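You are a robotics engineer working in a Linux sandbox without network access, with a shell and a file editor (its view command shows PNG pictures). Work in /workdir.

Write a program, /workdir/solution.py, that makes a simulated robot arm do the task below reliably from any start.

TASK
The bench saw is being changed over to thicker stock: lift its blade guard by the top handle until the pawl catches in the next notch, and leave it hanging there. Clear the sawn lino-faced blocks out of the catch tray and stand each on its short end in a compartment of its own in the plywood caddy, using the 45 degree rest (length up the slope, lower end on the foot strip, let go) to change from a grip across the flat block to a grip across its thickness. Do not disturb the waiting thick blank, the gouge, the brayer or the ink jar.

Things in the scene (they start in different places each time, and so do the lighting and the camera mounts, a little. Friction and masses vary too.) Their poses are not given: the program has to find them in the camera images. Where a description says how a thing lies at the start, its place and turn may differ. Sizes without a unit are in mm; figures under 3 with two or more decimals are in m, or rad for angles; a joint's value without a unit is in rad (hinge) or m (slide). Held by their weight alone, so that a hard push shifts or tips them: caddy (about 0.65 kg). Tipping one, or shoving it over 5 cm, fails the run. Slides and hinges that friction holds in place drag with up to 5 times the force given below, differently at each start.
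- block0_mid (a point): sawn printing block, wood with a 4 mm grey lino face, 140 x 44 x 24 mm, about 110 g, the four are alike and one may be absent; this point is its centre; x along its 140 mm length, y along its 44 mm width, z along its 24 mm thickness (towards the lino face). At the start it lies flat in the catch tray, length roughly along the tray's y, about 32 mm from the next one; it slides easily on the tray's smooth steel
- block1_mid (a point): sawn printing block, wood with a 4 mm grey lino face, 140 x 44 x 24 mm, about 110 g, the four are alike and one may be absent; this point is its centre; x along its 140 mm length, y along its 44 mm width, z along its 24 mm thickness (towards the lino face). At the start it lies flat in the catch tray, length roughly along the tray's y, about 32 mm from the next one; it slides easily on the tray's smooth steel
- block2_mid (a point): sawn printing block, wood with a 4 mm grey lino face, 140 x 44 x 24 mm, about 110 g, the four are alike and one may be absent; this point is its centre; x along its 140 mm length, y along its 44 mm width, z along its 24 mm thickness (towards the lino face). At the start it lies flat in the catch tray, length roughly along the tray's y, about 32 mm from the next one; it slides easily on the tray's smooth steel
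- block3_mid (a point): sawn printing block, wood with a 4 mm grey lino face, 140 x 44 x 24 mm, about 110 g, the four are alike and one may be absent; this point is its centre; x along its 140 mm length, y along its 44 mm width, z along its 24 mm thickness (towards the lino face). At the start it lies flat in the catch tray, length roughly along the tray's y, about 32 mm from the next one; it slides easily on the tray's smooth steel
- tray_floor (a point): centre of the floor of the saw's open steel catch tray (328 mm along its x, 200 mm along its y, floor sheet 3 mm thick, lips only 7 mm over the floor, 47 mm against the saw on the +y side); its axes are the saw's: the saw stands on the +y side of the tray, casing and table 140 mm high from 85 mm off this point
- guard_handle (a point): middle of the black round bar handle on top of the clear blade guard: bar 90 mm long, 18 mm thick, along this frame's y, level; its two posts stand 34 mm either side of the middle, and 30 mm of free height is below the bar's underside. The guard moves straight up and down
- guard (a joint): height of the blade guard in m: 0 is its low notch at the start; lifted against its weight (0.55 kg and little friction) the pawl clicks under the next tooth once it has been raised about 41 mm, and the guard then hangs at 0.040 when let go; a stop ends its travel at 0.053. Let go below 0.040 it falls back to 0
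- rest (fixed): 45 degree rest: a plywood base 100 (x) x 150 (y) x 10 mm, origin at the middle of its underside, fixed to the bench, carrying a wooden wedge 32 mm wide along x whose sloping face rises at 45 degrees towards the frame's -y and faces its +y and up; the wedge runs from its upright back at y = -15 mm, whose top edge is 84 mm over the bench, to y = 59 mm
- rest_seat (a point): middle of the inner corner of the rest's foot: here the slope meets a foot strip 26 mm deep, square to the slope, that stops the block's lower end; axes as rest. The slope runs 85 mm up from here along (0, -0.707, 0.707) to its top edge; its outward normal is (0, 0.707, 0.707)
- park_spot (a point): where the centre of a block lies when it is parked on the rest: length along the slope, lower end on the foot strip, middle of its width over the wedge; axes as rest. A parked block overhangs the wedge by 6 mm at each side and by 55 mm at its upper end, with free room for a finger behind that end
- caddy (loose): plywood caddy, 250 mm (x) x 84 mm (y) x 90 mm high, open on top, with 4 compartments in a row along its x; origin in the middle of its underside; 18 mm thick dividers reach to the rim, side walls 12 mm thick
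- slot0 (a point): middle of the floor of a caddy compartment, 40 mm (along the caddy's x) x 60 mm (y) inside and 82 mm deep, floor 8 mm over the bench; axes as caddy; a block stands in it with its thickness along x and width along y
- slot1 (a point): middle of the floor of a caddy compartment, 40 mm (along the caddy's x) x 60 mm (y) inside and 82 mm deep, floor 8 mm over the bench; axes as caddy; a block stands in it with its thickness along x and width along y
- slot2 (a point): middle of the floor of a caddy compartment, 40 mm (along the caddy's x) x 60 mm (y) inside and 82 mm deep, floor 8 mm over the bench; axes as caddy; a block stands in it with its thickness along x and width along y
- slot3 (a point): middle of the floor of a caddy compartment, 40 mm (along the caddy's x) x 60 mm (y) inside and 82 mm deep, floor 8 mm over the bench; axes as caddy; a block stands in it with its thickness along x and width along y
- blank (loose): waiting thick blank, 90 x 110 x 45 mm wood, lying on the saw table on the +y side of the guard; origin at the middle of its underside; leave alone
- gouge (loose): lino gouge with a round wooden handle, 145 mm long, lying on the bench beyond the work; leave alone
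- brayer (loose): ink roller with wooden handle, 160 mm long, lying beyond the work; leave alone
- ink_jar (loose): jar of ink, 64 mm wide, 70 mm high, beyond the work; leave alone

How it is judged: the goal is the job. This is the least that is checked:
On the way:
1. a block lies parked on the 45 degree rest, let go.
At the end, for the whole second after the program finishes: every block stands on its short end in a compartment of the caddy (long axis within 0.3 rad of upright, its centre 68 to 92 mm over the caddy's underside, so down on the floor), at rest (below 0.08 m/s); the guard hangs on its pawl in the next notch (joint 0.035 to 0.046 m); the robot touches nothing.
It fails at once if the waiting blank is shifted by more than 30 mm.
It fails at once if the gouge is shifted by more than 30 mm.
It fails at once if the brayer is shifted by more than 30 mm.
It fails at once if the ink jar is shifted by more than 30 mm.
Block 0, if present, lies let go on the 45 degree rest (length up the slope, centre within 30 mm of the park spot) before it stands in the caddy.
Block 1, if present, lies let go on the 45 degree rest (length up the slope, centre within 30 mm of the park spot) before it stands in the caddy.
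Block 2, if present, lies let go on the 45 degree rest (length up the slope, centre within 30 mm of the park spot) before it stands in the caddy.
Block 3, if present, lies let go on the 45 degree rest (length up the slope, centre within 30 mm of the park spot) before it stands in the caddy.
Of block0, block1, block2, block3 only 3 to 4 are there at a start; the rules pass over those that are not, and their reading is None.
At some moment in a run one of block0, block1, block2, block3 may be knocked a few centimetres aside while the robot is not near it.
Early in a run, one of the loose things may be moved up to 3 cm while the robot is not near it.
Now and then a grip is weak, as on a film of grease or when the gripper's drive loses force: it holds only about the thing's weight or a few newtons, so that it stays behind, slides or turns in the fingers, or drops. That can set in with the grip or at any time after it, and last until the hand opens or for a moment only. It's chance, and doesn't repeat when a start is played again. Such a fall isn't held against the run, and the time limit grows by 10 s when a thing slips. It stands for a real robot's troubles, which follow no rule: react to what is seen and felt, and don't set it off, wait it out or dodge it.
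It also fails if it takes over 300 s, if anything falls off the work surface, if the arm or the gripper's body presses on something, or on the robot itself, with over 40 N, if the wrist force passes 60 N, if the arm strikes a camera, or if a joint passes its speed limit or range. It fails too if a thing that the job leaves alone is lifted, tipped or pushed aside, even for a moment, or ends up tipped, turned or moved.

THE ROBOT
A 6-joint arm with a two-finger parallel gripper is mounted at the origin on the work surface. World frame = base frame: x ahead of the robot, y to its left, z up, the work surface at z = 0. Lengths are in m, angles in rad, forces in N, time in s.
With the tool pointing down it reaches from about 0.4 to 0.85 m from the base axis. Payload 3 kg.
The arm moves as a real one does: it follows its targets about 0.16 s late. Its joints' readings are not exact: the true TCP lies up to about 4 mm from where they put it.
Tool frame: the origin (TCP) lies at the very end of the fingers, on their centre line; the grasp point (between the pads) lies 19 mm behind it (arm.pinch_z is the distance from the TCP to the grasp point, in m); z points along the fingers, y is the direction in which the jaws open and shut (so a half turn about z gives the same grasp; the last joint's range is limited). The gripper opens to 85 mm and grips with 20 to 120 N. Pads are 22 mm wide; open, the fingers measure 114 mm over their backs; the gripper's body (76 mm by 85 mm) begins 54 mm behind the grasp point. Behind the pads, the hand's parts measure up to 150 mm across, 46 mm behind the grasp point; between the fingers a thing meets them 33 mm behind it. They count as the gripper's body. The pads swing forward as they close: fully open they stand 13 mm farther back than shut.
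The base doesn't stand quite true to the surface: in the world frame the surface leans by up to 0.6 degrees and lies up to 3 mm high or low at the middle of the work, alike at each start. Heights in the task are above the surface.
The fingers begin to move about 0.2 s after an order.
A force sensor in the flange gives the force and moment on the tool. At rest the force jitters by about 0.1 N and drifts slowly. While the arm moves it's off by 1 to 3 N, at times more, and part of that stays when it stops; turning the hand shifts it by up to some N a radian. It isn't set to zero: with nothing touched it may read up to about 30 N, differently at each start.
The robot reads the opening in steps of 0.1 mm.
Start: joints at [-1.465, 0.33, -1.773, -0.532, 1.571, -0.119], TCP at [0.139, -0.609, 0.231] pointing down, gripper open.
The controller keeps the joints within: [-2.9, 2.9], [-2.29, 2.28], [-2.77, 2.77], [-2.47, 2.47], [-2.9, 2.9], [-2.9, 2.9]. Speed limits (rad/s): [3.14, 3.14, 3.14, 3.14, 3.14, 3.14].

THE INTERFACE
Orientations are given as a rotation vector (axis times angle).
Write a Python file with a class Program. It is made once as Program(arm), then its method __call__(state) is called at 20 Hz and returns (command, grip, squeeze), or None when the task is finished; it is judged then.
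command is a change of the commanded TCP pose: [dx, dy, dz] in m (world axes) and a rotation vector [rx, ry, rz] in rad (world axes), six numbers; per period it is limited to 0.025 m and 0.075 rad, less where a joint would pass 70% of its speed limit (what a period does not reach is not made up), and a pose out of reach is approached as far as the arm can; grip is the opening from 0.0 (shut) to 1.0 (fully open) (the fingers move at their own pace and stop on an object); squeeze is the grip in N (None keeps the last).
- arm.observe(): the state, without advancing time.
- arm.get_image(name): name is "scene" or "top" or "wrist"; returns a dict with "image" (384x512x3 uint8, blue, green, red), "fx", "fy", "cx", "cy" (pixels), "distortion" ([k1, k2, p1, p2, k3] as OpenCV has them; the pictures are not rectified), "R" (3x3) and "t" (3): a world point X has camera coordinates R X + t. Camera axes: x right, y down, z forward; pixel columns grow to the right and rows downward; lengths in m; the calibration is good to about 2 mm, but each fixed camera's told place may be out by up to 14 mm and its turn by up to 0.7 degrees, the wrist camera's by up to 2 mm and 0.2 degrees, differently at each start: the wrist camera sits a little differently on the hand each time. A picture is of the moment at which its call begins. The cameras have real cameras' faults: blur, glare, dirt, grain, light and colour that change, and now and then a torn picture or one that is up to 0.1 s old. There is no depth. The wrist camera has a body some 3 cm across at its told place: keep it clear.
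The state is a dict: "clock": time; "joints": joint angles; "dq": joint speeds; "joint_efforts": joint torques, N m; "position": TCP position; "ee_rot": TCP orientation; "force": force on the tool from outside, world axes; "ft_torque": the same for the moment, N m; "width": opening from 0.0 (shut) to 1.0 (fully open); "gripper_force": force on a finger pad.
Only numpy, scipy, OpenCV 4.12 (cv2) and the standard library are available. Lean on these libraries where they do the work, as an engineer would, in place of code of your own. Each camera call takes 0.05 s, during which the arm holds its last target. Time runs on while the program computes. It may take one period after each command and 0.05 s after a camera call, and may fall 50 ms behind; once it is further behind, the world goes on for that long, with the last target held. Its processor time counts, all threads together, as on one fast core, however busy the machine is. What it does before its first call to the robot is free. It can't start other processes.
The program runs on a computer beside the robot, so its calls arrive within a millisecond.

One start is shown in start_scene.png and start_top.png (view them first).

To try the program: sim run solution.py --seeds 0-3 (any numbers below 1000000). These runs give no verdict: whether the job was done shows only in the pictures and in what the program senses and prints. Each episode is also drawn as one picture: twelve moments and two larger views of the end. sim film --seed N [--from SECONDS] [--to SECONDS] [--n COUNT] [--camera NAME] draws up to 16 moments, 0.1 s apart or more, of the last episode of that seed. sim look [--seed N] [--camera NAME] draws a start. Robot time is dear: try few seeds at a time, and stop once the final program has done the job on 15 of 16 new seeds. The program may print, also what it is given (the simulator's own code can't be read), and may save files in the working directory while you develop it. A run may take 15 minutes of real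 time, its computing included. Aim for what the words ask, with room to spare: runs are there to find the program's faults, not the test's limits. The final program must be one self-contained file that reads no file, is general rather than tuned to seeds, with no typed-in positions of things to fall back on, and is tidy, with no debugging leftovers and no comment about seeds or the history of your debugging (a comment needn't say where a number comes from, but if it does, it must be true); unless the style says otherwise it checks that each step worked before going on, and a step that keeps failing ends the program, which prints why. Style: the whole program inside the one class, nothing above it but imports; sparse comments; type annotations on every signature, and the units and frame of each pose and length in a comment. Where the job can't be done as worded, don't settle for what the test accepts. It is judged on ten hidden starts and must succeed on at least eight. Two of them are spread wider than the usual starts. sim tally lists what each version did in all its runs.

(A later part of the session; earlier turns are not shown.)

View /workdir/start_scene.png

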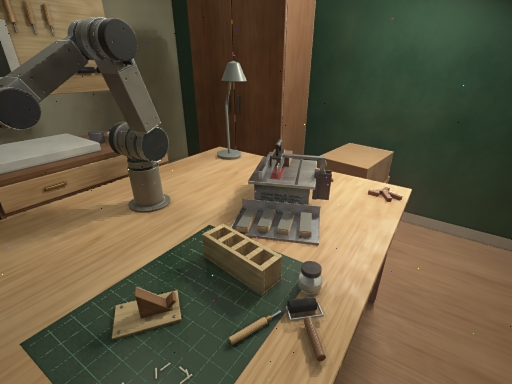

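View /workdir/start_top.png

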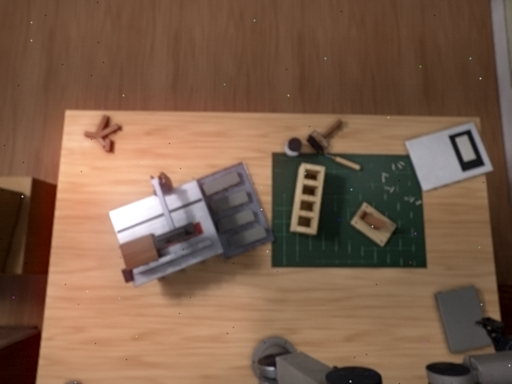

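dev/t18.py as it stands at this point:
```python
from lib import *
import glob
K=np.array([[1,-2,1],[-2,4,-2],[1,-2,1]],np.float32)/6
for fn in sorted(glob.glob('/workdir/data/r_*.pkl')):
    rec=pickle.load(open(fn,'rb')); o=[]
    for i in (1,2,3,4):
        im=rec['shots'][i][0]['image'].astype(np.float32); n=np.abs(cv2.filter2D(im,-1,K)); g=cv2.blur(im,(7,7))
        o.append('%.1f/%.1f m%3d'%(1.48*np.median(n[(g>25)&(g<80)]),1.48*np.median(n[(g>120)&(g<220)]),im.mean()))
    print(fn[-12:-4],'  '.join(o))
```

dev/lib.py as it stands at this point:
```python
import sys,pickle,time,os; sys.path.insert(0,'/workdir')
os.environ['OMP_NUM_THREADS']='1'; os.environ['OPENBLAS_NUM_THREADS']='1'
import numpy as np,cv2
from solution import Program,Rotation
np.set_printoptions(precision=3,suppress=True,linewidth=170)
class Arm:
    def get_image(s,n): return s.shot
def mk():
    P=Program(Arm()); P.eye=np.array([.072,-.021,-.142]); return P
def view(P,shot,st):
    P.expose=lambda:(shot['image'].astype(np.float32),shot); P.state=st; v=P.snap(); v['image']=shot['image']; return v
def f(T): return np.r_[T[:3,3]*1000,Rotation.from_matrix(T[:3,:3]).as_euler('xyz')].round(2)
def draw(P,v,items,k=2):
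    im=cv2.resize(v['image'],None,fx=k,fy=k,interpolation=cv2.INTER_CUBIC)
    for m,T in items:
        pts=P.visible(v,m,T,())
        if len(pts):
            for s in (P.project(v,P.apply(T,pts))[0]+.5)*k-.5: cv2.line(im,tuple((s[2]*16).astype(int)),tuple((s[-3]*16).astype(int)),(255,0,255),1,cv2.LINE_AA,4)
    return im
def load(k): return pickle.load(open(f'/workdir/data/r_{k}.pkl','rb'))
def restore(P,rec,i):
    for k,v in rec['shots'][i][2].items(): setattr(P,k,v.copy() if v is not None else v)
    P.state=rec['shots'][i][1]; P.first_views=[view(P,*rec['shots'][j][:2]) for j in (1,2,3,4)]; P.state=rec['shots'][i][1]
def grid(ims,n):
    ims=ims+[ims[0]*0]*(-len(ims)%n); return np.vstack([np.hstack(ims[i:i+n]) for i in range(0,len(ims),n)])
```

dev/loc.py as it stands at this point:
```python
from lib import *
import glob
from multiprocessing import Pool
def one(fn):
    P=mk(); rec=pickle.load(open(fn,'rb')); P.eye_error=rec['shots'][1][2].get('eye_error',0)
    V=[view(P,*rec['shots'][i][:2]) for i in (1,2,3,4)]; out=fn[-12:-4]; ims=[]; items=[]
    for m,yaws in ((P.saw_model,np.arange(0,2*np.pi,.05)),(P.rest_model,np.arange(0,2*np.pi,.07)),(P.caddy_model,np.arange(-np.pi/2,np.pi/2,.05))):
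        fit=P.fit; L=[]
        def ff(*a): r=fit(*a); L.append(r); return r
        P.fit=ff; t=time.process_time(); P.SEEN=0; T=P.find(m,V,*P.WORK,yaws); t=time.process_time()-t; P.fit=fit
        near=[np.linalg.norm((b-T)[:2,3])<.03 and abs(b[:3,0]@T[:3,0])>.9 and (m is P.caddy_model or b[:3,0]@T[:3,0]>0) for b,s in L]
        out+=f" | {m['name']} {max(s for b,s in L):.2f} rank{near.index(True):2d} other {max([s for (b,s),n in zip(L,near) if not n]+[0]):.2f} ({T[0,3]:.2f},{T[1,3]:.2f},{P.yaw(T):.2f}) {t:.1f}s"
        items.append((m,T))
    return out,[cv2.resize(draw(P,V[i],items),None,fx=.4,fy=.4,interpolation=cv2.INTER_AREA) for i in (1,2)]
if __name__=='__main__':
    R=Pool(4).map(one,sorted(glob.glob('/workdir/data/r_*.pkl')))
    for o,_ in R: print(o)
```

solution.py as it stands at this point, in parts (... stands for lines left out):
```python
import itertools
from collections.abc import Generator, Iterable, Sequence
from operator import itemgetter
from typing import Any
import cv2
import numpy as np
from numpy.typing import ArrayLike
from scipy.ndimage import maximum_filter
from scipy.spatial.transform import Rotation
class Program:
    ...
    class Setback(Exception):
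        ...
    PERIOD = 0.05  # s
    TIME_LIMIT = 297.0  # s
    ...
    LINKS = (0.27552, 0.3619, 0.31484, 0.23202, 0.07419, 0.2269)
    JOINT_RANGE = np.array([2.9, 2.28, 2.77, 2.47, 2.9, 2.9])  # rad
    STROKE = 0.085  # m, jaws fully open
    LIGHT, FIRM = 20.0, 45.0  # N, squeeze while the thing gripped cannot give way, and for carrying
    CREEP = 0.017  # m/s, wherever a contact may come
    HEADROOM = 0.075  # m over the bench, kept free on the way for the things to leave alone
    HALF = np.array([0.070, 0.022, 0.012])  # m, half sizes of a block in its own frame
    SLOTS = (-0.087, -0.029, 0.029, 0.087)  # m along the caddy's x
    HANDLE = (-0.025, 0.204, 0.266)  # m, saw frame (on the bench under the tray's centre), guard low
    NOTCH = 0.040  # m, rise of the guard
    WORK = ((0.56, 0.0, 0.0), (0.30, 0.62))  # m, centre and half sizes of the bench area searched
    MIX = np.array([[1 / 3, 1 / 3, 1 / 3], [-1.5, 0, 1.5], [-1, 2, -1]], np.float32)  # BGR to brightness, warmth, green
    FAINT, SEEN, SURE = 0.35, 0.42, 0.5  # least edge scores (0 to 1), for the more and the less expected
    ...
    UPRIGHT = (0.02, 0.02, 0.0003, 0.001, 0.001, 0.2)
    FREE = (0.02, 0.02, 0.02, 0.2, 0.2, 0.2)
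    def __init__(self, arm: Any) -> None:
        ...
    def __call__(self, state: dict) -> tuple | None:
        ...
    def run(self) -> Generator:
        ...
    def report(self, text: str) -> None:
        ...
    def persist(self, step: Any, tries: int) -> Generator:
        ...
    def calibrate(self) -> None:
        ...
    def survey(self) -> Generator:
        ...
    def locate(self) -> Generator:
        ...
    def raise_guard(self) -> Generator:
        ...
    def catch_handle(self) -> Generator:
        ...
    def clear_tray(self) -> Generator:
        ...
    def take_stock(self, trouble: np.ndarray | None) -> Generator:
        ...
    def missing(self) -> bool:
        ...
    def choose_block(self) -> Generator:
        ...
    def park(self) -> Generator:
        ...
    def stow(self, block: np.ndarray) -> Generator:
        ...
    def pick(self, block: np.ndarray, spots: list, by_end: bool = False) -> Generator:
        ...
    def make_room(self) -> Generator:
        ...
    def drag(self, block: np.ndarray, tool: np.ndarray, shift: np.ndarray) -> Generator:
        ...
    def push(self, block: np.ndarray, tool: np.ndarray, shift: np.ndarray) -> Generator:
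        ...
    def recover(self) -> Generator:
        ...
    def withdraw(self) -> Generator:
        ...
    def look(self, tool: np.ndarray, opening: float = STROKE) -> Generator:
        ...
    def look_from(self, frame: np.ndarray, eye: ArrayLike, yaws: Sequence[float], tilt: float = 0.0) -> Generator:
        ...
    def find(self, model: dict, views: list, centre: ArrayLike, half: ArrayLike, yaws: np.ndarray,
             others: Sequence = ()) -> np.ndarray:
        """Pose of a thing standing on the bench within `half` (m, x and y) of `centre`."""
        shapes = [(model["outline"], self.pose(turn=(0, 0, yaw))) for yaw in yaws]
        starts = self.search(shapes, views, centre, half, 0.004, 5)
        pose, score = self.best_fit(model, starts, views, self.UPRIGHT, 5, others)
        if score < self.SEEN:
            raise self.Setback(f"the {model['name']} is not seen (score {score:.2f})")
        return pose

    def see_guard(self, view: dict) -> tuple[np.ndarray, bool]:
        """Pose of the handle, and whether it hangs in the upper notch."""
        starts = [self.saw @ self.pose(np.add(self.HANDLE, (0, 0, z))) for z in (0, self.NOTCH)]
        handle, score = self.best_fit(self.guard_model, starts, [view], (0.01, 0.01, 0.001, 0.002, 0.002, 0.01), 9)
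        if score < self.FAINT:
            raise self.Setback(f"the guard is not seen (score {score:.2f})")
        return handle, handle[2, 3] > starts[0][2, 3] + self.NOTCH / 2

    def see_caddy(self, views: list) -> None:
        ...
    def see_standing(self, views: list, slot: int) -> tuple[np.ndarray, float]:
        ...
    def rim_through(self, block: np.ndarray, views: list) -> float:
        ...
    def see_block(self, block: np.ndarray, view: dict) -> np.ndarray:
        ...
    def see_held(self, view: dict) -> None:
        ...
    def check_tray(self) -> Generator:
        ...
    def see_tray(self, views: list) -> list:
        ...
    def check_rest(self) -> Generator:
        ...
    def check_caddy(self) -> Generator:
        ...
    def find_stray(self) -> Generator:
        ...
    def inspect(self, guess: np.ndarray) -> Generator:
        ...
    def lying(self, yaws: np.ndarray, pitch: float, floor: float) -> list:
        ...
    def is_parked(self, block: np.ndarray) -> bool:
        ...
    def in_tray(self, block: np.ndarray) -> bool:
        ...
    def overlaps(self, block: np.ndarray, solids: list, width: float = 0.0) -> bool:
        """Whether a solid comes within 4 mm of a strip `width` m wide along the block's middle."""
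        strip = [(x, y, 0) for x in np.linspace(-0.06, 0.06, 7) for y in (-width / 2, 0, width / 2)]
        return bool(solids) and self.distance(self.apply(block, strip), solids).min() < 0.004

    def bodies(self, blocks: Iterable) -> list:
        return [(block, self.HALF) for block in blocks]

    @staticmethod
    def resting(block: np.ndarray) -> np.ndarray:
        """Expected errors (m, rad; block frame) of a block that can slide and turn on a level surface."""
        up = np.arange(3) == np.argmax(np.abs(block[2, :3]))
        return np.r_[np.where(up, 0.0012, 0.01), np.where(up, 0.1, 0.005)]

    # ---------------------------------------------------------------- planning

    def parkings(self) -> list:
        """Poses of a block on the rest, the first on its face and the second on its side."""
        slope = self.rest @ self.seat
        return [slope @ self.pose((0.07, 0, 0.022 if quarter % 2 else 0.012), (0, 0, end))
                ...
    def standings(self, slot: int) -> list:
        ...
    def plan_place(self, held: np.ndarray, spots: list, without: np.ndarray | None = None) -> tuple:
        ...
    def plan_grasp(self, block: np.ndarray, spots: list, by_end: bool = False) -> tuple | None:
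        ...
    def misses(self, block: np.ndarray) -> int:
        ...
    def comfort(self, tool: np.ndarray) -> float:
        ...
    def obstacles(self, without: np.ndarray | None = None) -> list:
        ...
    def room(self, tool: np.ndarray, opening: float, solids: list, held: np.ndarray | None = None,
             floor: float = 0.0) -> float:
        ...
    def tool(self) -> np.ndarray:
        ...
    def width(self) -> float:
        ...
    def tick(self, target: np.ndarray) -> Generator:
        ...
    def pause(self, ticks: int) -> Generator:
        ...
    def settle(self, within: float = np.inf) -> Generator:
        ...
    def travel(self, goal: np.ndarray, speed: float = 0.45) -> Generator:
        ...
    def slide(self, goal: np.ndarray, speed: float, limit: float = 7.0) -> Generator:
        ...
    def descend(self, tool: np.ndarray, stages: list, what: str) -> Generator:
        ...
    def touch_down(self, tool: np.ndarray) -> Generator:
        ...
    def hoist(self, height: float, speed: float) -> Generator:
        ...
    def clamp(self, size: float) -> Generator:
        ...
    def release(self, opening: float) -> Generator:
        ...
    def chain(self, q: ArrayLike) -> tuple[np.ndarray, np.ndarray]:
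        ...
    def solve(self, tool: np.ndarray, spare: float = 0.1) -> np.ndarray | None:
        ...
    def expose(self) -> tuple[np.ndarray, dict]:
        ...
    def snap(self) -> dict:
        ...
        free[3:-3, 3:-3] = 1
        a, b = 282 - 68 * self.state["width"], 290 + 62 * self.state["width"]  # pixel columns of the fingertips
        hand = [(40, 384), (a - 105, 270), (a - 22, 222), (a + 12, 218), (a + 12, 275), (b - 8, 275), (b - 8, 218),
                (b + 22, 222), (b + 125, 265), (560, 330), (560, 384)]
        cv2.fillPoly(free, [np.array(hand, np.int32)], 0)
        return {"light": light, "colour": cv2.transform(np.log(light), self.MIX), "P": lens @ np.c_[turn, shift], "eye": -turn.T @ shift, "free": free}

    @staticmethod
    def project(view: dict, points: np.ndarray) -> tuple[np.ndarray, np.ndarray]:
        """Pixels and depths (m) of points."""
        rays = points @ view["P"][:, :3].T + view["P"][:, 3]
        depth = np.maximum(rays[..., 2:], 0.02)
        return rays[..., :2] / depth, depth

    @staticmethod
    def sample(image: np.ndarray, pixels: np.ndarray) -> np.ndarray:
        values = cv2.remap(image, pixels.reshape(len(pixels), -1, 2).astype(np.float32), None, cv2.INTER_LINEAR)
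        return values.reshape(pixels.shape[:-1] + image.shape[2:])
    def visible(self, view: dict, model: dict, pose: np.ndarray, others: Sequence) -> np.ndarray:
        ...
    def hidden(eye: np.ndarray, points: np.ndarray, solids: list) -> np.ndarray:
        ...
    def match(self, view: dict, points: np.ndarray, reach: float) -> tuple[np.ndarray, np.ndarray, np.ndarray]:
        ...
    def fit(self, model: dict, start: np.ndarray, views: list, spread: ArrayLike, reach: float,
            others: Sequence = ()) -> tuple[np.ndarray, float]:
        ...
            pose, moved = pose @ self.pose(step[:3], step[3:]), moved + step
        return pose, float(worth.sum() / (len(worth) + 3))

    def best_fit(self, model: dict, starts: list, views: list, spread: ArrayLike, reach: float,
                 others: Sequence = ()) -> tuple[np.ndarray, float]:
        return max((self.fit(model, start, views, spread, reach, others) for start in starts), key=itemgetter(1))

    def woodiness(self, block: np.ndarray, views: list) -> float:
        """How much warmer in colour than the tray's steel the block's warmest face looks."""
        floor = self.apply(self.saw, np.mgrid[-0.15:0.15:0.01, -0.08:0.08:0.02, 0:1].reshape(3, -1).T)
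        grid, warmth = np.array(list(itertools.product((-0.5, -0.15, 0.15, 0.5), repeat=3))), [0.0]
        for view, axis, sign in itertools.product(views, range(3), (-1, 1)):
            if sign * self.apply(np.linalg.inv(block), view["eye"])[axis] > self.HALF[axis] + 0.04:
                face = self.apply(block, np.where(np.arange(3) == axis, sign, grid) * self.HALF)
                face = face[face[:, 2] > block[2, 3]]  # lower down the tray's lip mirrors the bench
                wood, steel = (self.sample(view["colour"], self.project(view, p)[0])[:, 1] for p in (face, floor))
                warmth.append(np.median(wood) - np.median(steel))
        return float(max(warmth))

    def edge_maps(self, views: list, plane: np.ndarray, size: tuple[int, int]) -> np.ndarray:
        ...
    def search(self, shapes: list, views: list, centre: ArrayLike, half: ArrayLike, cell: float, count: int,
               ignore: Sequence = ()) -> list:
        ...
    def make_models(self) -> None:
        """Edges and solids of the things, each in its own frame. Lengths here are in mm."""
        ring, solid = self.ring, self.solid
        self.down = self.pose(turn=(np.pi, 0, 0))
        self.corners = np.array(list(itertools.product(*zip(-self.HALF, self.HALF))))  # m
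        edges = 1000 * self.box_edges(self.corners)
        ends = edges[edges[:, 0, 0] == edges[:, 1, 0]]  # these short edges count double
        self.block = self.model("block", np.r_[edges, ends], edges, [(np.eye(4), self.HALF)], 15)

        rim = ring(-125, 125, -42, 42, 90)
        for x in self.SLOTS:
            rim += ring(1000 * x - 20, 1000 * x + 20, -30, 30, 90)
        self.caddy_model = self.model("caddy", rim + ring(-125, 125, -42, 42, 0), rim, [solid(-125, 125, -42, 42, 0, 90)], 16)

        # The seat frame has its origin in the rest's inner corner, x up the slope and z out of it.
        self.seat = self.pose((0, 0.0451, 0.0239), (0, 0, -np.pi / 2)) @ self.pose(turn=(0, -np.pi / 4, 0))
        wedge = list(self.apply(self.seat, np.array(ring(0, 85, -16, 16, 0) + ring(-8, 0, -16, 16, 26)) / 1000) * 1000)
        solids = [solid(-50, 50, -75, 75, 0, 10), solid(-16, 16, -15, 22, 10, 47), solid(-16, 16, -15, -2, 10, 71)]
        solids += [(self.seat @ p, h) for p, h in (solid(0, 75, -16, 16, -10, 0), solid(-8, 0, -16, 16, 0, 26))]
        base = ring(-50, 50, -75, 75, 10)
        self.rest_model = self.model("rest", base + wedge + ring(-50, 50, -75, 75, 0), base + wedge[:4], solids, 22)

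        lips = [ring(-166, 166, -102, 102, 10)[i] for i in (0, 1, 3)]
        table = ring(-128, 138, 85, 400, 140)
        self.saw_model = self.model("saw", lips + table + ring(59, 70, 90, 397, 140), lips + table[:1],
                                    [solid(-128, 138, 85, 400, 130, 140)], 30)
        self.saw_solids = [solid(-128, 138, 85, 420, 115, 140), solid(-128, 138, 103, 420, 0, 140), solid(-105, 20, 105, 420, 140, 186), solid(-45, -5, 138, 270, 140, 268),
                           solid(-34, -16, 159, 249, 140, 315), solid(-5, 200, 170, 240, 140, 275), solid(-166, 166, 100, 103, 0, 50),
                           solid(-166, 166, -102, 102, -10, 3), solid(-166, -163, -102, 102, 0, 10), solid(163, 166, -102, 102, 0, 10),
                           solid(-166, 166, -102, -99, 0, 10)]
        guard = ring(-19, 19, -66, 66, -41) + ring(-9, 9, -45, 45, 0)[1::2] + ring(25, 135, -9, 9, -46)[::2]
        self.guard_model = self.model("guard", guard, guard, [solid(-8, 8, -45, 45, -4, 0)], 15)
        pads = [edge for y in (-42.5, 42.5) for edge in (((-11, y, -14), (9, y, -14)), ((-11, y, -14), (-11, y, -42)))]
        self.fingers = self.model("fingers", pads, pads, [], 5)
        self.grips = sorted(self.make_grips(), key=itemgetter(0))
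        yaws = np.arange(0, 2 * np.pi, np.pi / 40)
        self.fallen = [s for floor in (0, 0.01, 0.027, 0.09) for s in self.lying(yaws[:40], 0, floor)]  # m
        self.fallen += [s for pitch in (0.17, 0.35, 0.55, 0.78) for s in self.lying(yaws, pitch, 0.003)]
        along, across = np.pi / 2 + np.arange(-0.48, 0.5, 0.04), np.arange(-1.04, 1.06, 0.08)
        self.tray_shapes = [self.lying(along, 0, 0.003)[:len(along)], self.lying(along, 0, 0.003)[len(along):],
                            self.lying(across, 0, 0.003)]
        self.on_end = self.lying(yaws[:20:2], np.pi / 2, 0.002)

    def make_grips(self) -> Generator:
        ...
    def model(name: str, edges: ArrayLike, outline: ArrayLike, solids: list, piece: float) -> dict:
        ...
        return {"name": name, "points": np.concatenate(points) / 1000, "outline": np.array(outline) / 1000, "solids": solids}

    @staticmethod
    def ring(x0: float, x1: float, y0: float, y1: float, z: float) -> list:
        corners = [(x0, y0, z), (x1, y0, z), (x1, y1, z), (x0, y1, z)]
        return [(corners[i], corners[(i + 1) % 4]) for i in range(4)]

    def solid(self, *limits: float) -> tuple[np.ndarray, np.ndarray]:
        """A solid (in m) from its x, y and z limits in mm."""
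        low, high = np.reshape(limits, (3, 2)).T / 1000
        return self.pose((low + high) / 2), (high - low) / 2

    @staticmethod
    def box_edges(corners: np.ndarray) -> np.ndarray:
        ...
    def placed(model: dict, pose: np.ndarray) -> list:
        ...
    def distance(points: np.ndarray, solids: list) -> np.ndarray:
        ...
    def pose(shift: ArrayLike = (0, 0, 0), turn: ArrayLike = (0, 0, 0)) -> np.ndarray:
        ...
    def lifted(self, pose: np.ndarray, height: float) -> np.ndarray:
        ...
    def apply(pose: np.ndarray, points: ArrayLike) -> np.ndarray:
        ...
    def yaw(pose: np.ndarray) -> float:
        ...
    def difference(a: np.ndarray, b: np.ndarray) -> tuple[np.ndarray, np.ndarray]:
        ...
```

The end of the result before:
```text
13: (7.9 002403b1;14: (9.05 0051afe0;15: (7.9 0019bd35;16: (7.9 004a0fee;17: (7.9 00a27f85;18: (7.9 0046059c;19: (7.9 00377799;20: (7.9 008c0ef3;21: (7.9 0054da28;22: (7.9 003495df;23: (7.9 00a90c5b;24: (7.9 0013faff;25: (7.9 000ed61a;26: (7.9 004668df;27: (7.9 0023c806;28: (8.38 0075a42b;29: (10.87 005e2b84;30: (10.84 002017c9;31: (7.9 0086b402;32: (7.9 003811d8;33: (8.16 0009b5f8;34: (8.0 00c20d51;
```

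```bash
cd /workdir && python3 dev/t18.py | grep -E "005e2b84|002017c9|0051afe0|0075a42b"; python3 - <<'E'
s=open('solution.py').read()
old=s[s.index("        starts = self.search(shapes, views, centre, half, 0.004, 5)"):s.index("    def see_guard")]
new='''        starts = self.search(shapes, views, centre, half, 0.004, 40)
        starts = [s for s in starts if self.tint(model, s, views, others) > 0.5][:6]
        fits = [self.fit(model, s, views, self.UPRIGHT, 5, others) for s in starts]
        if not fits:
            raise self.Setback(f"the {model['name']} is not seen")
        pose = max(fits, key=lambda fit: fit[1] + 0.3 * self.tint(model, fit[0], views, others))[0]
        starts = [pose @ self.pose((x, 0, 0), (0, 0, yaw)) for x in (0, -0.004, 0.004) for yaw in (0, -0.025, 0.025)]
        pose, score = self.best_fit(model, starts, views, self.UPRIGHT, 5, others)
        if score < self.FAINT:
            raise self.Setback(f"the {model['name']} is not seen (score {score:.2f})")
        return pose

'''
s=s.replace(old,new)
s=s.replace('''    def woodiness(''','''    def tint(self, model: dict, pose: np.ndarray, views: list, others: Sequence) -> float:
        """Share of the model's top that has the colour of its material."""
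        points, right = self.apply(pose, model["top"]), []
        for view in views:
            pixels = self.project(view, points)[0]
            _, warmth, green = self.sample(view["colour"], pixels).T
            fits = warmth - green > 0.1 if model["wooden"] else (warmth < 0.35) & (green < 0.2)
            right.extend(fits[(self.sample(view["free"], pixels) > 0) & ~self.hidden(view["eye"], points, others)])
        return sum(right) / (len(right) + 1)

    def woodiness(''')
s=s.replace('''        self.saw_solids = [''','''        self.saw_model.update(top=np.r_[self.patch(-150, 150, -80, 20, 3), self.patch(20, 125, 95, 300, 140)], wooden=False)
        self.saw_solids = [''')
s=s.replace('''rim, [solid(-125, 125, -42, 42, 0, 90)], 16)
''','''rim, [solid(-125, 125, -42, 42, 0, 90)], 16)
        self.caddy_model.update(top=self.patch(-118, 118, -36, 36, 90), wooden=True)
''')
s=s.replace('''base + wedge[:4], solids, 22)
''','''base + wedge[:4], solids, 22)
        self.rest_model.update(top=self.patch(-42, 42, -67, 67, 10), wooden=True)
''')
s=s.replace("lips + table + ring(59, 70, 90, 397, 140), lips + table[:1],","lips + table + ring(59, 70, 90, 397, 140), lips + table[:2] + table[3:],")
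s=s.replace('''    def solid(self''','''    @staticmethod
    def patch(x0: float, x1: float, y0: float, y1: float, z: float) -> np.ndarray:
        """Points (in m) spread over a level rectangle given in mm."""
        return np.mgrid[x0:x1:9j, y0:y1:5j, z:z:1j].reshape(3, -1).T / 1000

    def solid(self''')
s=s.replace("floor = self.apply(self.saw, np.mgrid[-0.15:0.15:0.01, -0.08:0.08:0.02, 0:1].reshape(3, -1).T)","floor = self.apply(self.saw, self.patch(-155, 155, -90, 70, 3))")
open('solution.py','w').write(s)
l=open('dev/loc.py').read()
l=l.replace("P.SEEN=0;","P.FAINT=0;").replace("max(s for b,s in L):.2f}","max(s for b,s in L[-9:]):.2f} t{P.tint(m,T,V,()):.2f} mrg{max(s+.3*P.tint(m,b,V,()) for (b,s),n in zip(L[:-9],near) if n)-max([s+.3*P.tint(m,b,V,()) for (b,s),n in zip(L[:-9],near) if not n]+[0]):.2f}").replace(" other {max([s for (b,s),n in zip(L,near) if not n]+[0]):.2f}","").replace("{m['name']} ","")
open('dev/loc.py','w').write(l)
E
python3 dev/loc.py
```

```text
002017c9 4.9/3.0 m122  3.9/2.5 m118  3.7/2.5 m123  3.2/2.0 m119
0051afe0 3.2/2.0 m121  3.0/1.7 m122  2.7/1.7 m124  2.5/2.0 m119
005e2b84 6.9/4.2 m119  6.4/3.7 m122  3.5/2.2 m 88  4.9/3.0 m116
0075a42b 2.2/1.7 m110  2.0/1.7 m113  2.0/1.7 m 90  2.2/2.0 m109
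0003dbe3 | 0.55 t0.99 mrg0.26 rank 0 (0.53,0.12,0.04) 3.9s | 0.63 t0.99 mrg0.19 rank 0 (0.48,-0.15,-0.62) 1.1s | 0.56 t0.99 mrg0.08 rank 0 (0.39,-0.33,-0.30) 0.7s
00051a68 | 0.52 t0.98 mrg0.18 rank 0 (0.53,0.14,-0.03) 2.5s | 0.59 t0.99 mrg0.26 rank 0 (0.54,-0.15,-0.73) 1.1s | 0.54 t0.99 mrg0.04 rank 0 (0.49,-0.33,-0.17) 0.9s
0009b5f8 | 0.59 t0.99 mrg0.13 rank 0 (0.56,0.21,0.26) 2.3s | 0.71 t0.99 mrg0.32 rank 0 (0.50,-0.15,-0.70) 0.9s | 0.70 t0.99 mrg0.08 rank 0 (0.51,-0.36,-0.25) 0.7s
000ed61a | 0.59 t0.98 mrg0.21 rank 0 (0.52,0.18,0.32) 3.9s | 0.61 t0.99 mrg0.14 rank 0 (0.52,-0.14,-0.69) 1.3s | 0.57 t0.89 mrg0.03 rank 0 (0.51,-0.34,-0.15) 0.8s
00110be1 | 0.61 t0.96 mrg0.17 rank 0 (0.55,0.24,0.59) 2.4s | 0.60 t0.99 mrg0.18 rank 0 (0.53,-0.15,-0.71) 0.9s | 0.57 t0.99 mrg0.06 rank 0 (0.41,-0.35,-0.17) 0.7s
0013faff | 0.49 t0.98 mrg0.15 rank 0 (0.53,0.16,0.31) 2.7s | 0.64 t0.76 mrg0.25 rank 0 (0.53,-0.14,-0.65) 1.0s | 0.61 t0.66 mrg0.09 rank 0 (0.54,-0.33,-0.24) 0.9s
0019bd35 | 0.58 t0.99 mrg0.18 rank 0 (0.56,0.20,0.27) 4.0s | 0.51 t0.99 mrg0.20 rank 0 (0.52,-0.39,-0.69) 1.1s | 0.61 t0.91 mrg0.07 rank 0 (0.51,-0.21,-0.30) 0.9s
001a3d9c | 0.58 t0.98 mrg0.22 rank 0 (0.56,0.07,-0.02) 2.4s | 0.62 t0.99 mrg0.18 rank 0 (0.54,-0.15,-0.58) 0.9s | 0.66 t0.99 mrg0.13 rank 0 (0.38,-0.34,-0.20) 0.6s
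002017c9 | 0.59 t0.99 mrg0.22 rank 0 (0.58,0.20,0.56) 2.9s | 0.67 t0.99 mrg0.36 rank 0 (0.48,-0.14,-0.70) 0.9s | 0.55 t0.91 mrg0.05 rank 0 (0.45,-0.37,-0.20) 0.8s
002386a4 | 0.50 t0.99 mrg0.18 rank 0 (0.51,0.08,-0.21) 3.9s | 0.60 t0.99 mrg0.23 rank 0 (0.51,-0.15,-0.62) 1.1s | 0.56 t0.98 mrg0.07 rank 0 (0.41,-0.31,-0.32) 0.8s
0023c806 | 0.49 t0.98 mrg0.17 rank 0 (0.58,0.06,-0.16) 2.1s | 0.55 t0.99 mrg0.21 rank 0 (0.47,-0.39,-0.56) 1.0s | 0.57 t0.99 mrg0.09 rank 0 (0.59,-0.17,-0.10) 0.8s
002403b1 | 0.54 t0.99 mrg0.20 rank 0 (0.51,0.14,-0.47) 2.6s | 0.54 t0.99 mrg0.18 rank 0 (0.48,-0.39,-0.53) 1.0s | 0.62 t0.99 mrg0.06 rank 0 (0.53,-0.18,-0.14) 0.9s
002c7a19 | 0.57 t0.98 mrg0.20 rank 0 (0.48,0.20,-0.24) 2.7s | 0.66 t0.99 mrg0.28 rank 0 (0.49,-0.15,-0.68) 1.2s | 0.61 t0.99 mrg0.08 rank 0 (0.46,-0.40,-0.11) 0.7s
003495df | 0.52 t0.98 mrg0.18 rank 0 (0.57,0.10,-0.01) 2.8s | 0.55 t0.99 mrg0.16 rank 0 (0.50,-0.39,-0.58) 0.9s | 0.53 t0.99 mrg0.04 rank 0 (0.54,-0.18,-0.28) 0.9s
00377799 | 0.60 t0.99 mrg0.14 rank 0 (0.57,0.20,0.04) 3.5s | 0.66 t0.99 mrg0.25 rank 0 (0.51,-0.15,-0.67) 0.8s | 0.64 t0.99 mrg0.08 rank 0 (0.43,-0.30,-0.28) 0.7s
003811d8 | 0.65 t0.99 mrg0.24 rank 0 (0.49,0.20,-0.08) 2.2s | 0.68 t0.99 mrg0.24 rank 0 (0.55,-0.15,-0.72) 0.9s | 0.66 t0.99 mrg0.08 rank 0 (0.42,-0.38,-0.31) 0.7s
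0038ed21 | 0.58 t0.98 mrg0.22 rank 0 (0.55,0.13,0.07) 3.1s | 0.60 t0.99 mrg0.29 rank 0 (0.48,-0.38,-0.66) 0.8s | 0.62 t0.99 mrg0.09 rank 0 (0.57,-0.16,-0.13) 0.8s
003bf2e8 | 0.61 t0.98 mrg0.21 rank 0 (0.51,0.22,0.35) 1.3s | 0.60 t0.99 mrg0.28 rank 0 (0.51,-0.39,-0.74) 0.8s | 0.58 t0.99 mrg0.05 rank 0 (0.54,-0.03,-0.16) 0.9s
003ec33a | 0.56 t0.98 mrg0.17 rank 0 (0.47,0.20,-0.18) 2.9s | 0.60 t0.99 mrg0.12 rank 0 (0.51,-0.16,-0.71) 1.0s | 0.56 t0.99 mrg0.05 rank 0 (0.44,-0.40,-0.22) 0.7s
00406e89 | 0.49 t0.98 mrg0.21 rank 0 (0.56,0.03,-0.51) 3.1s | 0.53 t0.99 mrg0.18 rank 0 (0.48,-0.39,-0.56) 1.1s | 0.61 t0.99 mrg0.07 rank 0 (0.49,-0.21,-0.20) 0.7s
00439b18 | 0.51 t0.98 mrg0.14 rank 0 (0.51,0.18,-0.20) 3.5s | 0.61 t0.80 mrg0.29 rank 0 (0.50,-0.14,-0.61) 0.9s | 0.51 t0.84 mrg0.02 rank 1 (0.36,-0.39,-0.29) 0.6s
0046059c | 0.54 t1.00 mrg0.19 rank 0 (0.57,0.19,0.21) 2.4s | 0.63 t0.99 mrg0.32 rank 0 (0.48,-0.15,-0.62) 1.0s | 0.53 t0.99 mrg0.05 rank 0 (0.48,-0.34,-0.23) 0.6s
004668df | 0.56 t0.99 mrg0.19 rank 0 (0.56,0.11,-0.16) 2.9s | 0.58 t0.99 mrg0.21 rank 0 (0.48,-0.39,-0.62) 0.8s | 0.62 t0.99 mrg0.07 rank 0 (0.57,-0.18,-0.30) 0.9s
004a0fee | 0.51 t0.99 mrg0.17 rank 0 (0.57,0.03,0.18) 3.1s | 0.49 t0.99 mrg0.15 rank 0 (0.50,-0.40,-0.57) 0.8s | 0.54 t0.99 mrg0.04 rank 0 (0.53,-0.21,-0.16) 0.7s
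0051afe0 | 0.62 t0.99 mrg0.23 rank 0 (0.50,0.21,0.03) 1.8s | 0.64 t0.99 mrg0.30 rank 0 (0.47,-0.15,-0.72) 0.9s | 0.57 t0.99 mrg0.07 rank 0 (0.54,-0.34,-0.08) 0.7s
0054da28 | 0.54 t0.98 mrg0.19 rank 0 (0.47,0.23,-0.30) 2.0s | 0.56 t0.99 mrg0.20 rank 0 (0.48,-0.38,-0.65) 0.9s | 0.58 t0.99 mrg0.09 rank 0 (0.60,-0.13,-0.14) 0.8s
005e2b84 | 0.57 t0.98 mrg0.18 rank 0 (0.52,0.18,-0.13) 3.8s | 0.58 t0.99 mrg0.18 rank 0 (0.55,-0.15,-0.70) 1.1s | 0.54 t0.99 mrg0.06 rank 0 (0.45,-0.34,-0.15) 0.8s
006277d2 | 0.51 t0.97 mrg0.12 rank 0 (0.55,0.06,-0.39) 1.1s | 0.58 t0.99 mrg0.18 rank 0 (0.51,-0.15,-0.57) 0.9s | 0.58 t0.99 mrg0.04 rank 0 (0.44,-0.40,-0.29) 1.5s
0075a42b | 0.50 t1.00 mrg0.23 rank 0 (0.56,0.21,0.41) 1.6s | 0.61 t0.99 mrg0.19 rank 0 (0.53,-0.15,-0.55) 1.1s | 0.58 t0.99 mrg0.07 rank 0 (0.42,-0.36,-0.30) 0.8s
0086b402 | 0.54 t0.97 mrg0.12 rank 0 (0.64,0.09,0.05) 2.3s | 0.55 t0.99 mrg0.19 rank 0 (0.51,-0.38,-0.61) 1.2s | 0.61 t0.99 mrg0.06 rank 0 (0.53,-0.12,-0.24) 0.8s
008c0ef3 | 0.53 t0.99 mrg0.16 rank 0 (0.59,0.02,0.19) 2.3s | 0.50 t0.99 mrg0.16 rank 0 (0.47,-0.39,-0.55) 0.9s | 0.63 t0.99 mrg0.07 rank 0 (0.51,-0.25,-0.25) 0.7s
00983ac2 | 0.54 t0.97 mrg0.14 rank 0 (0.50,0.19,0.20) 2.5s | 0.63 t0.99 mrg0.22 rank 0 (0.51,-0.15,-0.67) 1.0s | 0.48 t0.99 mrg0.03 rank 0 (0.42,-0.38,-0.09) 1.0s
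00a27f85 | 0.56 t0.79 mrg0.17 rank 0 (0.53,0.07,0.08) 1.4s | 0.53 t0.99 mrg0.13 rank 0 (0.52,-0.39,-0.66) 1.2s | 0.62 t0.99 mrg0.05 rank 0 (0.54,-0.21,-0.18) 0.8s
00a90c5b | 0.53 t0.99 mrg0.19 rank 0 (0.54,0.11,0.28) 2.8s | 0.51 t0.86 mrg0.12 rank 0 (0.51,-0.38,-0.62) 0.9s | 0.58 t0.79 mrg0.05 rank 0 (0.49,-0.14,-0.16) 0.8s
00c20d51 | 0.52 t0.99 mrg0.18 rank 0 (0.51,0.07,-0.22) 2.9s | 0.58 t0.99 mrg0.19 rank 0 (0.53,-0.16,-0.62) 0.9s | 0.61 t0.94 mrg0.06 rank 0 (0.44,-0.43,-0.17) 0.7s
```

```bash
cd /workdir && cat > dev/t19.py <<'E'
from lib import *
P=mk(); ims=[]
for k in sys.argv[1:]:
    rec=load(k); P.eye_error=rec['shots'][1][2].get('eye_error',0); V=[view(P,*rec['shots'][i][:2]) for i in (1,2,3,4)]; m=P.caddy_model
    S=P.search([(m["outline"], P.pose(turn=(0, 0, y))) for y in np.arange(-np.pi/2,np.pi/2,.05)],V,*P.WORK,.004,10); print(k); L=[]
    for s in S:
        T,sc=P.fit(m,s,V,P.UPRIGHT,5); print('  ',f(T)[[0,1,5]],round(sc,2),round(P.tint(m,s,V,()),2),round(P.tint(m,T,V,()),2)); L.append((sc,T))
    T=max(L,key=lambda a:a[0])[1]
    ims+=[draw(P,v,[(m,T)])[:600,300:] for v in V[:2]]
cv2.imwrite('m.png',grid(ims,2))
E
python3 dev/t19.py 002017c9 00439b18 00983ac2
```

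View /workdir/m.png

```text
002017c9
   [ 446.56 -374.7    -0.2 ] 0.55 0.91 0.91
   [ 465.57 -371.34   -0.14] 0.48 0.87 0.89
   [ 523.15 -377.46   -0.21] 0.56 0.72 0.72
   [ 407.14 -366.67   -0.2 ] 0.5 0.9 0.91
   [ 504.75 -378.59   -0.14] 0.44 0.73 0.75
   [ 389.5  -363.15   -0.2 ] 0.49 0.9 0.91
   [ 485.65 -369.84   -0.2 ] 0.47 0.83 0.82
   [515.25 518.47  -1.01] 0.33 0.02 0.0
   [454.16 481.79  -1.01] 0.38 0.41 0.39
   [505.95 399.26  -1.01] 0.37 0.23 0.21
00439b18
   [ 398.35 -405.5    -0.29] 0.58 0.55 0.55
   [ 342.48 -389.     -0.29] 0.52 0.56 0.56
   [ 455.69 -422.87   -0.29] 0.52 0.47 0.46
   [ 359.87 -394.21   -0.29] 0.51 0.87 0.84
   [ 471.75 -427.52   -0.29] 0.48 0.61 0.62
   [ 286.82 -372.25   -0.29] 0.47 0.57 0.53
   [ 510.54 -440.3    -0.31] 0.45 0.41 0.38
   [ 304.09 -377.64   -0.29] 0.44 0.87 0.83
   [408.14  40.17  -1.56] 0.3 0.38 0.39
   [ 527.02 -446.78   -0.32] 0.4 0.53 0.51
00983ac2
   [ 418.27 -383.94   -0.09] 0.47 0.99 0.99
   [ 439.39 -395.39   -0.09] 0.49 0.89 0.89
   [ 400.21 -382.3    -0.09] 0.47 0.99 0.99
   [ 381.43 -390.77   -0.08] 0.44 0.94 0.94
   [ 360.46 -378.86   -0.09] 0.45 0.99 0.99
   [ 497.18 -400.41   -0.09] 0.44 0.73 0.71
   [ 475.95 -388.68   -0.08] 0.41 0.85 0.85
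   [ 488.02 -464.02    0.01] 0.33 0.24 0.21
   [ 342.6  -377.23   -0.09] 0.43 0.99 0.99
   [ 456.83 -464.28    0.02] 0.31 0.33 0.31
```

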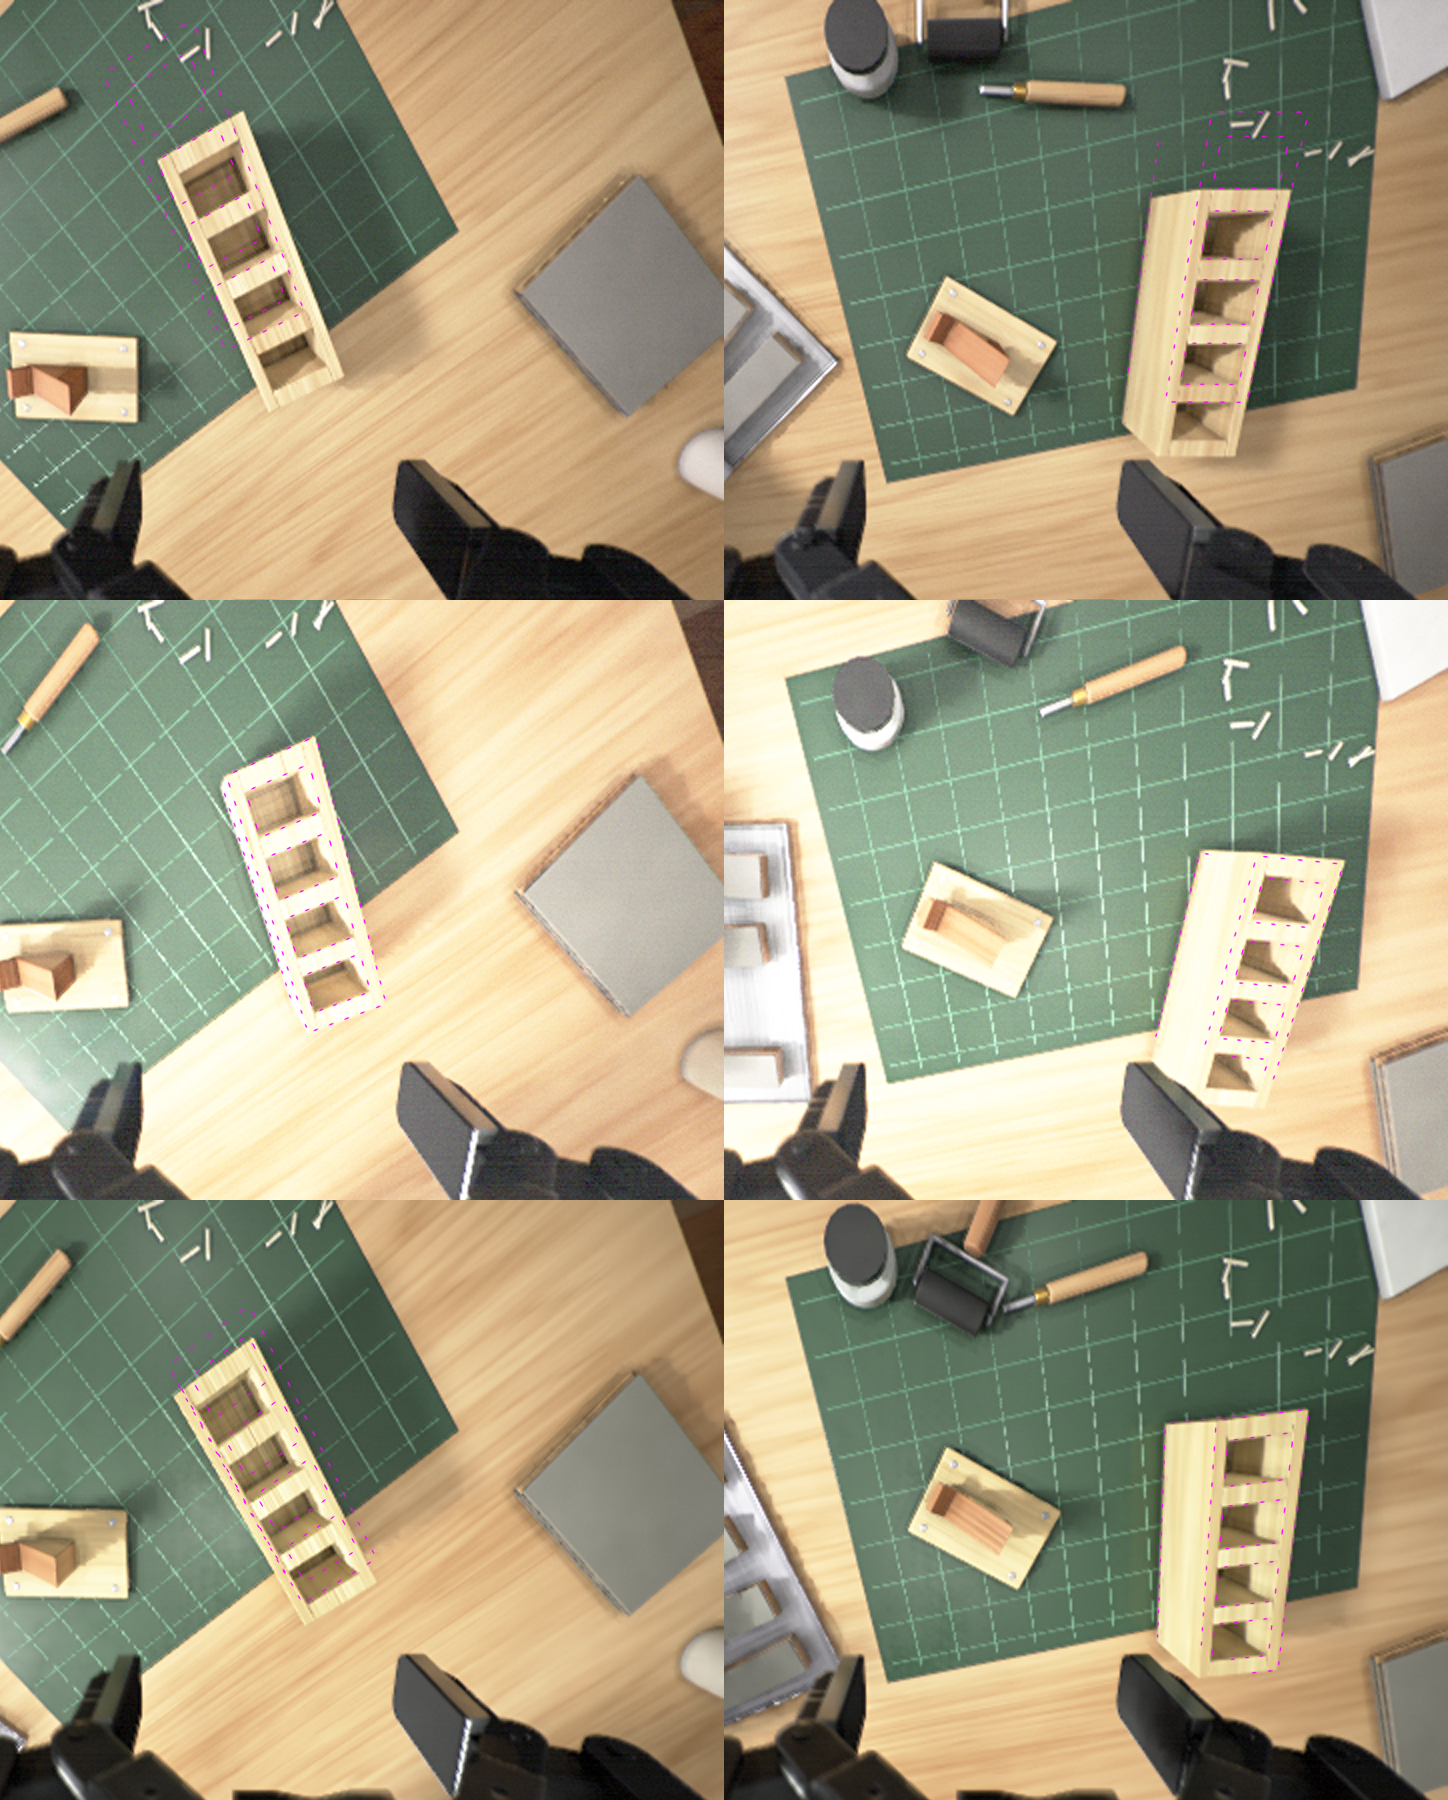

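```bash
cd /workdir && python3 - <<'E'
s=open('solution.py').read()
old=s[s.index("    def tint("):s.index("    def woodiness")]
new='''    def likeness(self, model: dict, pose: np.ndarray, views: list, others: Sequence) -> float:
        """Share of the model's top that has its material's colour, plus how well its holes show as dark."""
        points, rows = self.apply(pose, model["top"]), []
        for view in views:
            pixels = self.project(view, points)[0]
            shown = (self.sample(view["free"], pixels) > 0) & ~self.hidden(view["eye"], points, others)
            if shown.sum() > 3:
                bright, warmth, green = self.sample(view["colour"], pixels)[shown].T
                right = warmth - green > -0.1 if model["wooden"] else (warmth < 0.35) & (green < 0.2)
                rim = ~model["holes"][shown]
                rows.append(np.c_[right, bright - bright.mean(), rim - rim.mean()])
        if not rows:
            return 0.0
        right, bright, rim = np.concatenate(rows).T
        return float(right.mean() + bright @ rim / (np.linalg.norm(bright) * np.linalg.norm(rim) + 1e-9))

''' 
s=s.replace(old,new).replace("self.tint(","self.likeness(")
s=s.replace("self.caddy_model.update(top=self.patch(-118, 118, -36, 36, 90), wooden=True)","""top = np.mgrid[-0.116:0.116:9j, -0.02:0.02:3j, 0.09:0.09:1j].reshape(3, -1).T
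        self.caddy_model.update(top=top, wooden=True, holes=np.arange(27) // 3 % 2 == 1)""")
s=s.replace("wooden=True)","wooden=True, holes=np.zeros(45, bool))").replace("wooden=False)","wooden=False, holes=np.zeros(90, bool))")
open('solution.py','w').write(s)
for f in ('dev/loc.py','dev/t19.py'):
    t=open(f).read().replace("P.tint","P.likeness"); open(f,'w').write(t)
E
python3 dev/loc.py | cut -d'|' -f1,3,4
```

```text
0003dbe3 | 0.63 t1.00 mrg0.19 rank 0 (0.48,-0.15,-0.62) 0.9s | 0.56 t1.87 mrg0.10 rank 0 (0.39,-0.33,-0.30) 0.7s
00051a68 | 0.59 t1.00 mrg0.22 rank 0 (0.54,-0.15,-0.73) 1.0s | 0.54 t1.78 mrg0.06 rank 0 (0.49,-0.33,-0.17) 0.8s
0009b5f8 | 0.71 t1.00 mrg0.30 rank 0 (0.50,-0.15,-0.70) 1.2s | 0.70 t1.81 mrg0.09 rank 0 (0.51,-0.36,-0.25) 0.9s
000ed61a | 0.61 t1.00 mrg0.14 rank 0 (0.52,-0.14,-0.69) 1.1s | 0.57 t1.12 mrg0.05 rank 0 (0.51,-0.34,-0.15) 0.8s
00110be1 | 0.60 t1.00 mrg0.18 rank 0 (0.53,-0.15,-0.71) 1.0s | 0.57 t1.88 mrg0.08 rank 0 (0.41,-0.35,-0.17) 0.6s
0013faff | 0.64 t1.00 mrg0.24 rank 0 (0.53,-0.14,-0.65) 1.1s | 0.61 t1.76 mrg0.10 rank 0 (0.54,-0.33,-0.24) 0.8s
0019bd35 | 0.51 t1.00 mrg0.17 rank 0 (0.52,-0.39,-0.69) 1.0s | 0.61 t1.79 mrg0.08 rank 0 (0.51,-0.21,-0.30) 0.8s
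001a3d9c | 0.62 t1.00 mrg0.18 rank 0 (0.54,-0.15,-0.58) 1.0s | 0.66 t1.87 mrg0.15 rank 0 (0.38,-0.34,-0.20) 0.7s
002017c9 | 0.67 t1.00 mrg0.21 rank 0 (0.48,-0.14,-0.70) 1.0s | 0.55 t1.24 mrg0.02 rank 0 (0.45,-0.37,-0.20) 0.8s
002386a4 | 0.60 t1.00 mrg0.23 rank 0 (0.51,-0.15,-0.62) 0.8s | 0.56 t1.85 mrg0.09 rank 0 (0.41,-0.31,-0.32) 0.7s
0023c806 | 0.55 t1.00 mrg0.14 rank 0 (0.47,-0.39,-0.56) 1.0s | 0.57 t1.83 mrg0.10 rank 0 (0.59,-0.17,-0.10) 0.8s
002403b1 | 0.54 t1.00 mrg0.18 rank 0 (0.48,-0.39,-0.53) 1.1s | 0.62 t1.79 mrg0.05 rank 0 (0.53,-0.18,-0.14) 0.9s
002c7a19 | 0.66 t1.00 mrg0.26 rank 0 (0.49,-0.15,-0.68) 1.2s | 0.61 t1.79 mrg0.11 rank 0 (0.46,-0.40,-0.11) 0.8s
003495df | 0.55 t1.00 mrg0.16 rank 0 (0.50,-0.39,-0.58) 1.1s | 0.53 t1.37 mrg0.01 rank 0 (0.54,-0.18,-0.28) 0.8s
00377799 | 0.66 t1.00 mrg0.25 rank 0 (0.51,-0.15,-0.67) 1.1s | 0.64 t1.82 mrg0.10 rank 0 (0.43,-0.30,-0.28) 0.8s
003811d8 | 0.68 t1.00 mrg0.24 rank 0 (0.55,-0.15,-0.72) 1.2s | 0.66 t1.78 mrg0.11 rank 0 (0.42,-0.38,-0.31) 0.7s
0038ed21 | 0.60 t1.00 mrg0.15 rank 0 (0.48,-0.38,-0.66) 1.0s | 0.62 t1.85 mrg0.10 rank 0 (0.57,-0.16,-0.13) 0.9s
003bf2e8 | 0.60 t1.00 mrg0.20 rank 0 (0.51,-0.39,-0.74) 0.9s | 0.58 t1.82 mrg0.04 rank 0 (0.54,-0.03,-0.16) 0.8s
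003ec33a | 0.60 t1.00 mrg0.19 rank 0 (0.51,-0.16,-0.71) 1.2s | 0.56 t1.91 mrg0.07 rank 0 (0.44,-0.40,-0.22) 0.7s
00406e89 | 0.53 t1.00 mrg0.15 rank 0 (0.48,-0.39,-0.56) 1.2s | 0.61 t1.75 mrg0.09 rank 0 (0.49,-0.21,-0.20) 0.9s
00439b18 | 0.61 t1.00 mrg0.22 rank 0 (0.50,-0.14,-0.61) 0.9s | 0.58 t1.75 mrg0.07 rank 0 (0.40,-0.41,-0.29) 0.8s
0046059c | 0.63 t1.00 mrg0.28 rank 0 (0.48,-0.15,-0.62) 1.2s | 0.53 t1.79 mrg0.06 rank 0 (0.48,-0.34,-0.23) 0.7s
004668df | 0.58 t1.00 mrg0.21 rank 0 (0.48,-0.39,-0.62) 1.0s | 0.62 t1.80 mrg0.09 rank 0 (0.57,-0.18,-0.30) 0.9s
004a0fee | 0.49 t1.00 mrg0.19 rank 0 (0.50,-0.40,-0.57) 0.9s | 0.54 t1.81 mrg0.05 rank 0 (0.53,-0.21,-0.16) 0.7s
0051afe0 | 0.64 t1.00 mrg0.24 rank 0 (0.47,-0.15,-0.72) 0.8s | 0.57 t1.77 mrg0.08 rank 0 (0.54,-0.34,-0.08) 0.6s
0054da28 | 0.56 t1.00 mrg0.15 rank 0 (0.48,-0.38,-0.65) 0.8s | 0.58 t1.80 mrg0.12 rank 0 (0.60,-0.13,-0.14) 0.8s
005e2b84 | 0.58 t1.00 mrg0.16 rank 0 (0.55,-0.15,-0.70) 0.9s | 0.54 t1.80 mrg0.08 rank 0 (0.45,-0.34,-0.15) 0.7s
006277d2 | 0.58 t1.00 mrg0.17 rank 0 (0.51,-0.15,-0.57) 1.0s | 0.58 t1.84 mrg0.06 rank 0 (0.44,-0.40,-0.29) 0.8s
0075a42b | 0.61 t1.00 mrg0.19 rank 0 (0.53,-0.15,-0.55) 1.0s | 0.58 t1.86 mrg0.09 rank 0 (0.42,-0.36,-0.30) 0.7s
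0086b402 | 0.55 t1.00 mrg0.14 rank 0 (0.51,-0.38,-0.61) 0.8s | 0.61 t1.81 mrg0.05 rank 0 (0.53,-0.12,-0.24) 0.6s
008c0ef3 | 0.50 t1.00 mrg0.09 rank 0 (0.47,-0.39,-0.55) 1.2s | 0.63 t1.79 mrg0.08 rank 0 (0.51,-0.25,-0.25) 0.9s
00983ac2 | 0.63 t1.00 mrg0.24 rank 0 (0.51,-0.15,-0.67) 1.2s | 0.48 t1.15 mrg0.02 rank 0 (0.42,-0.38,-0.09) 0.8s
00a27f85 | 0.53 t1.00 mrg0.15 rank 0 (0.52,-0.39,-0.66) 0.8s | 0.62 t1.85 mrg0.04 rank 0 (0.54,-0.21,-0.18) 0.7s
00a90c5b | 0.51 t1.00 mrg0.09 rank 0 (0.51,-0.38,-0.62) 1.1s | 0.58 t1.86 mrg0.07 rank 0 (0.49,-0.14,-0.16) 1.1s
00c20d51 | 0.58 t1.00 mrg0.20 rank 0 (0.53,-0.16,-0.62) 1.2s | 0.60 t1.57 mrg0.14 rank 0 (0.42,-0.43,-0.17) 0.8s
```

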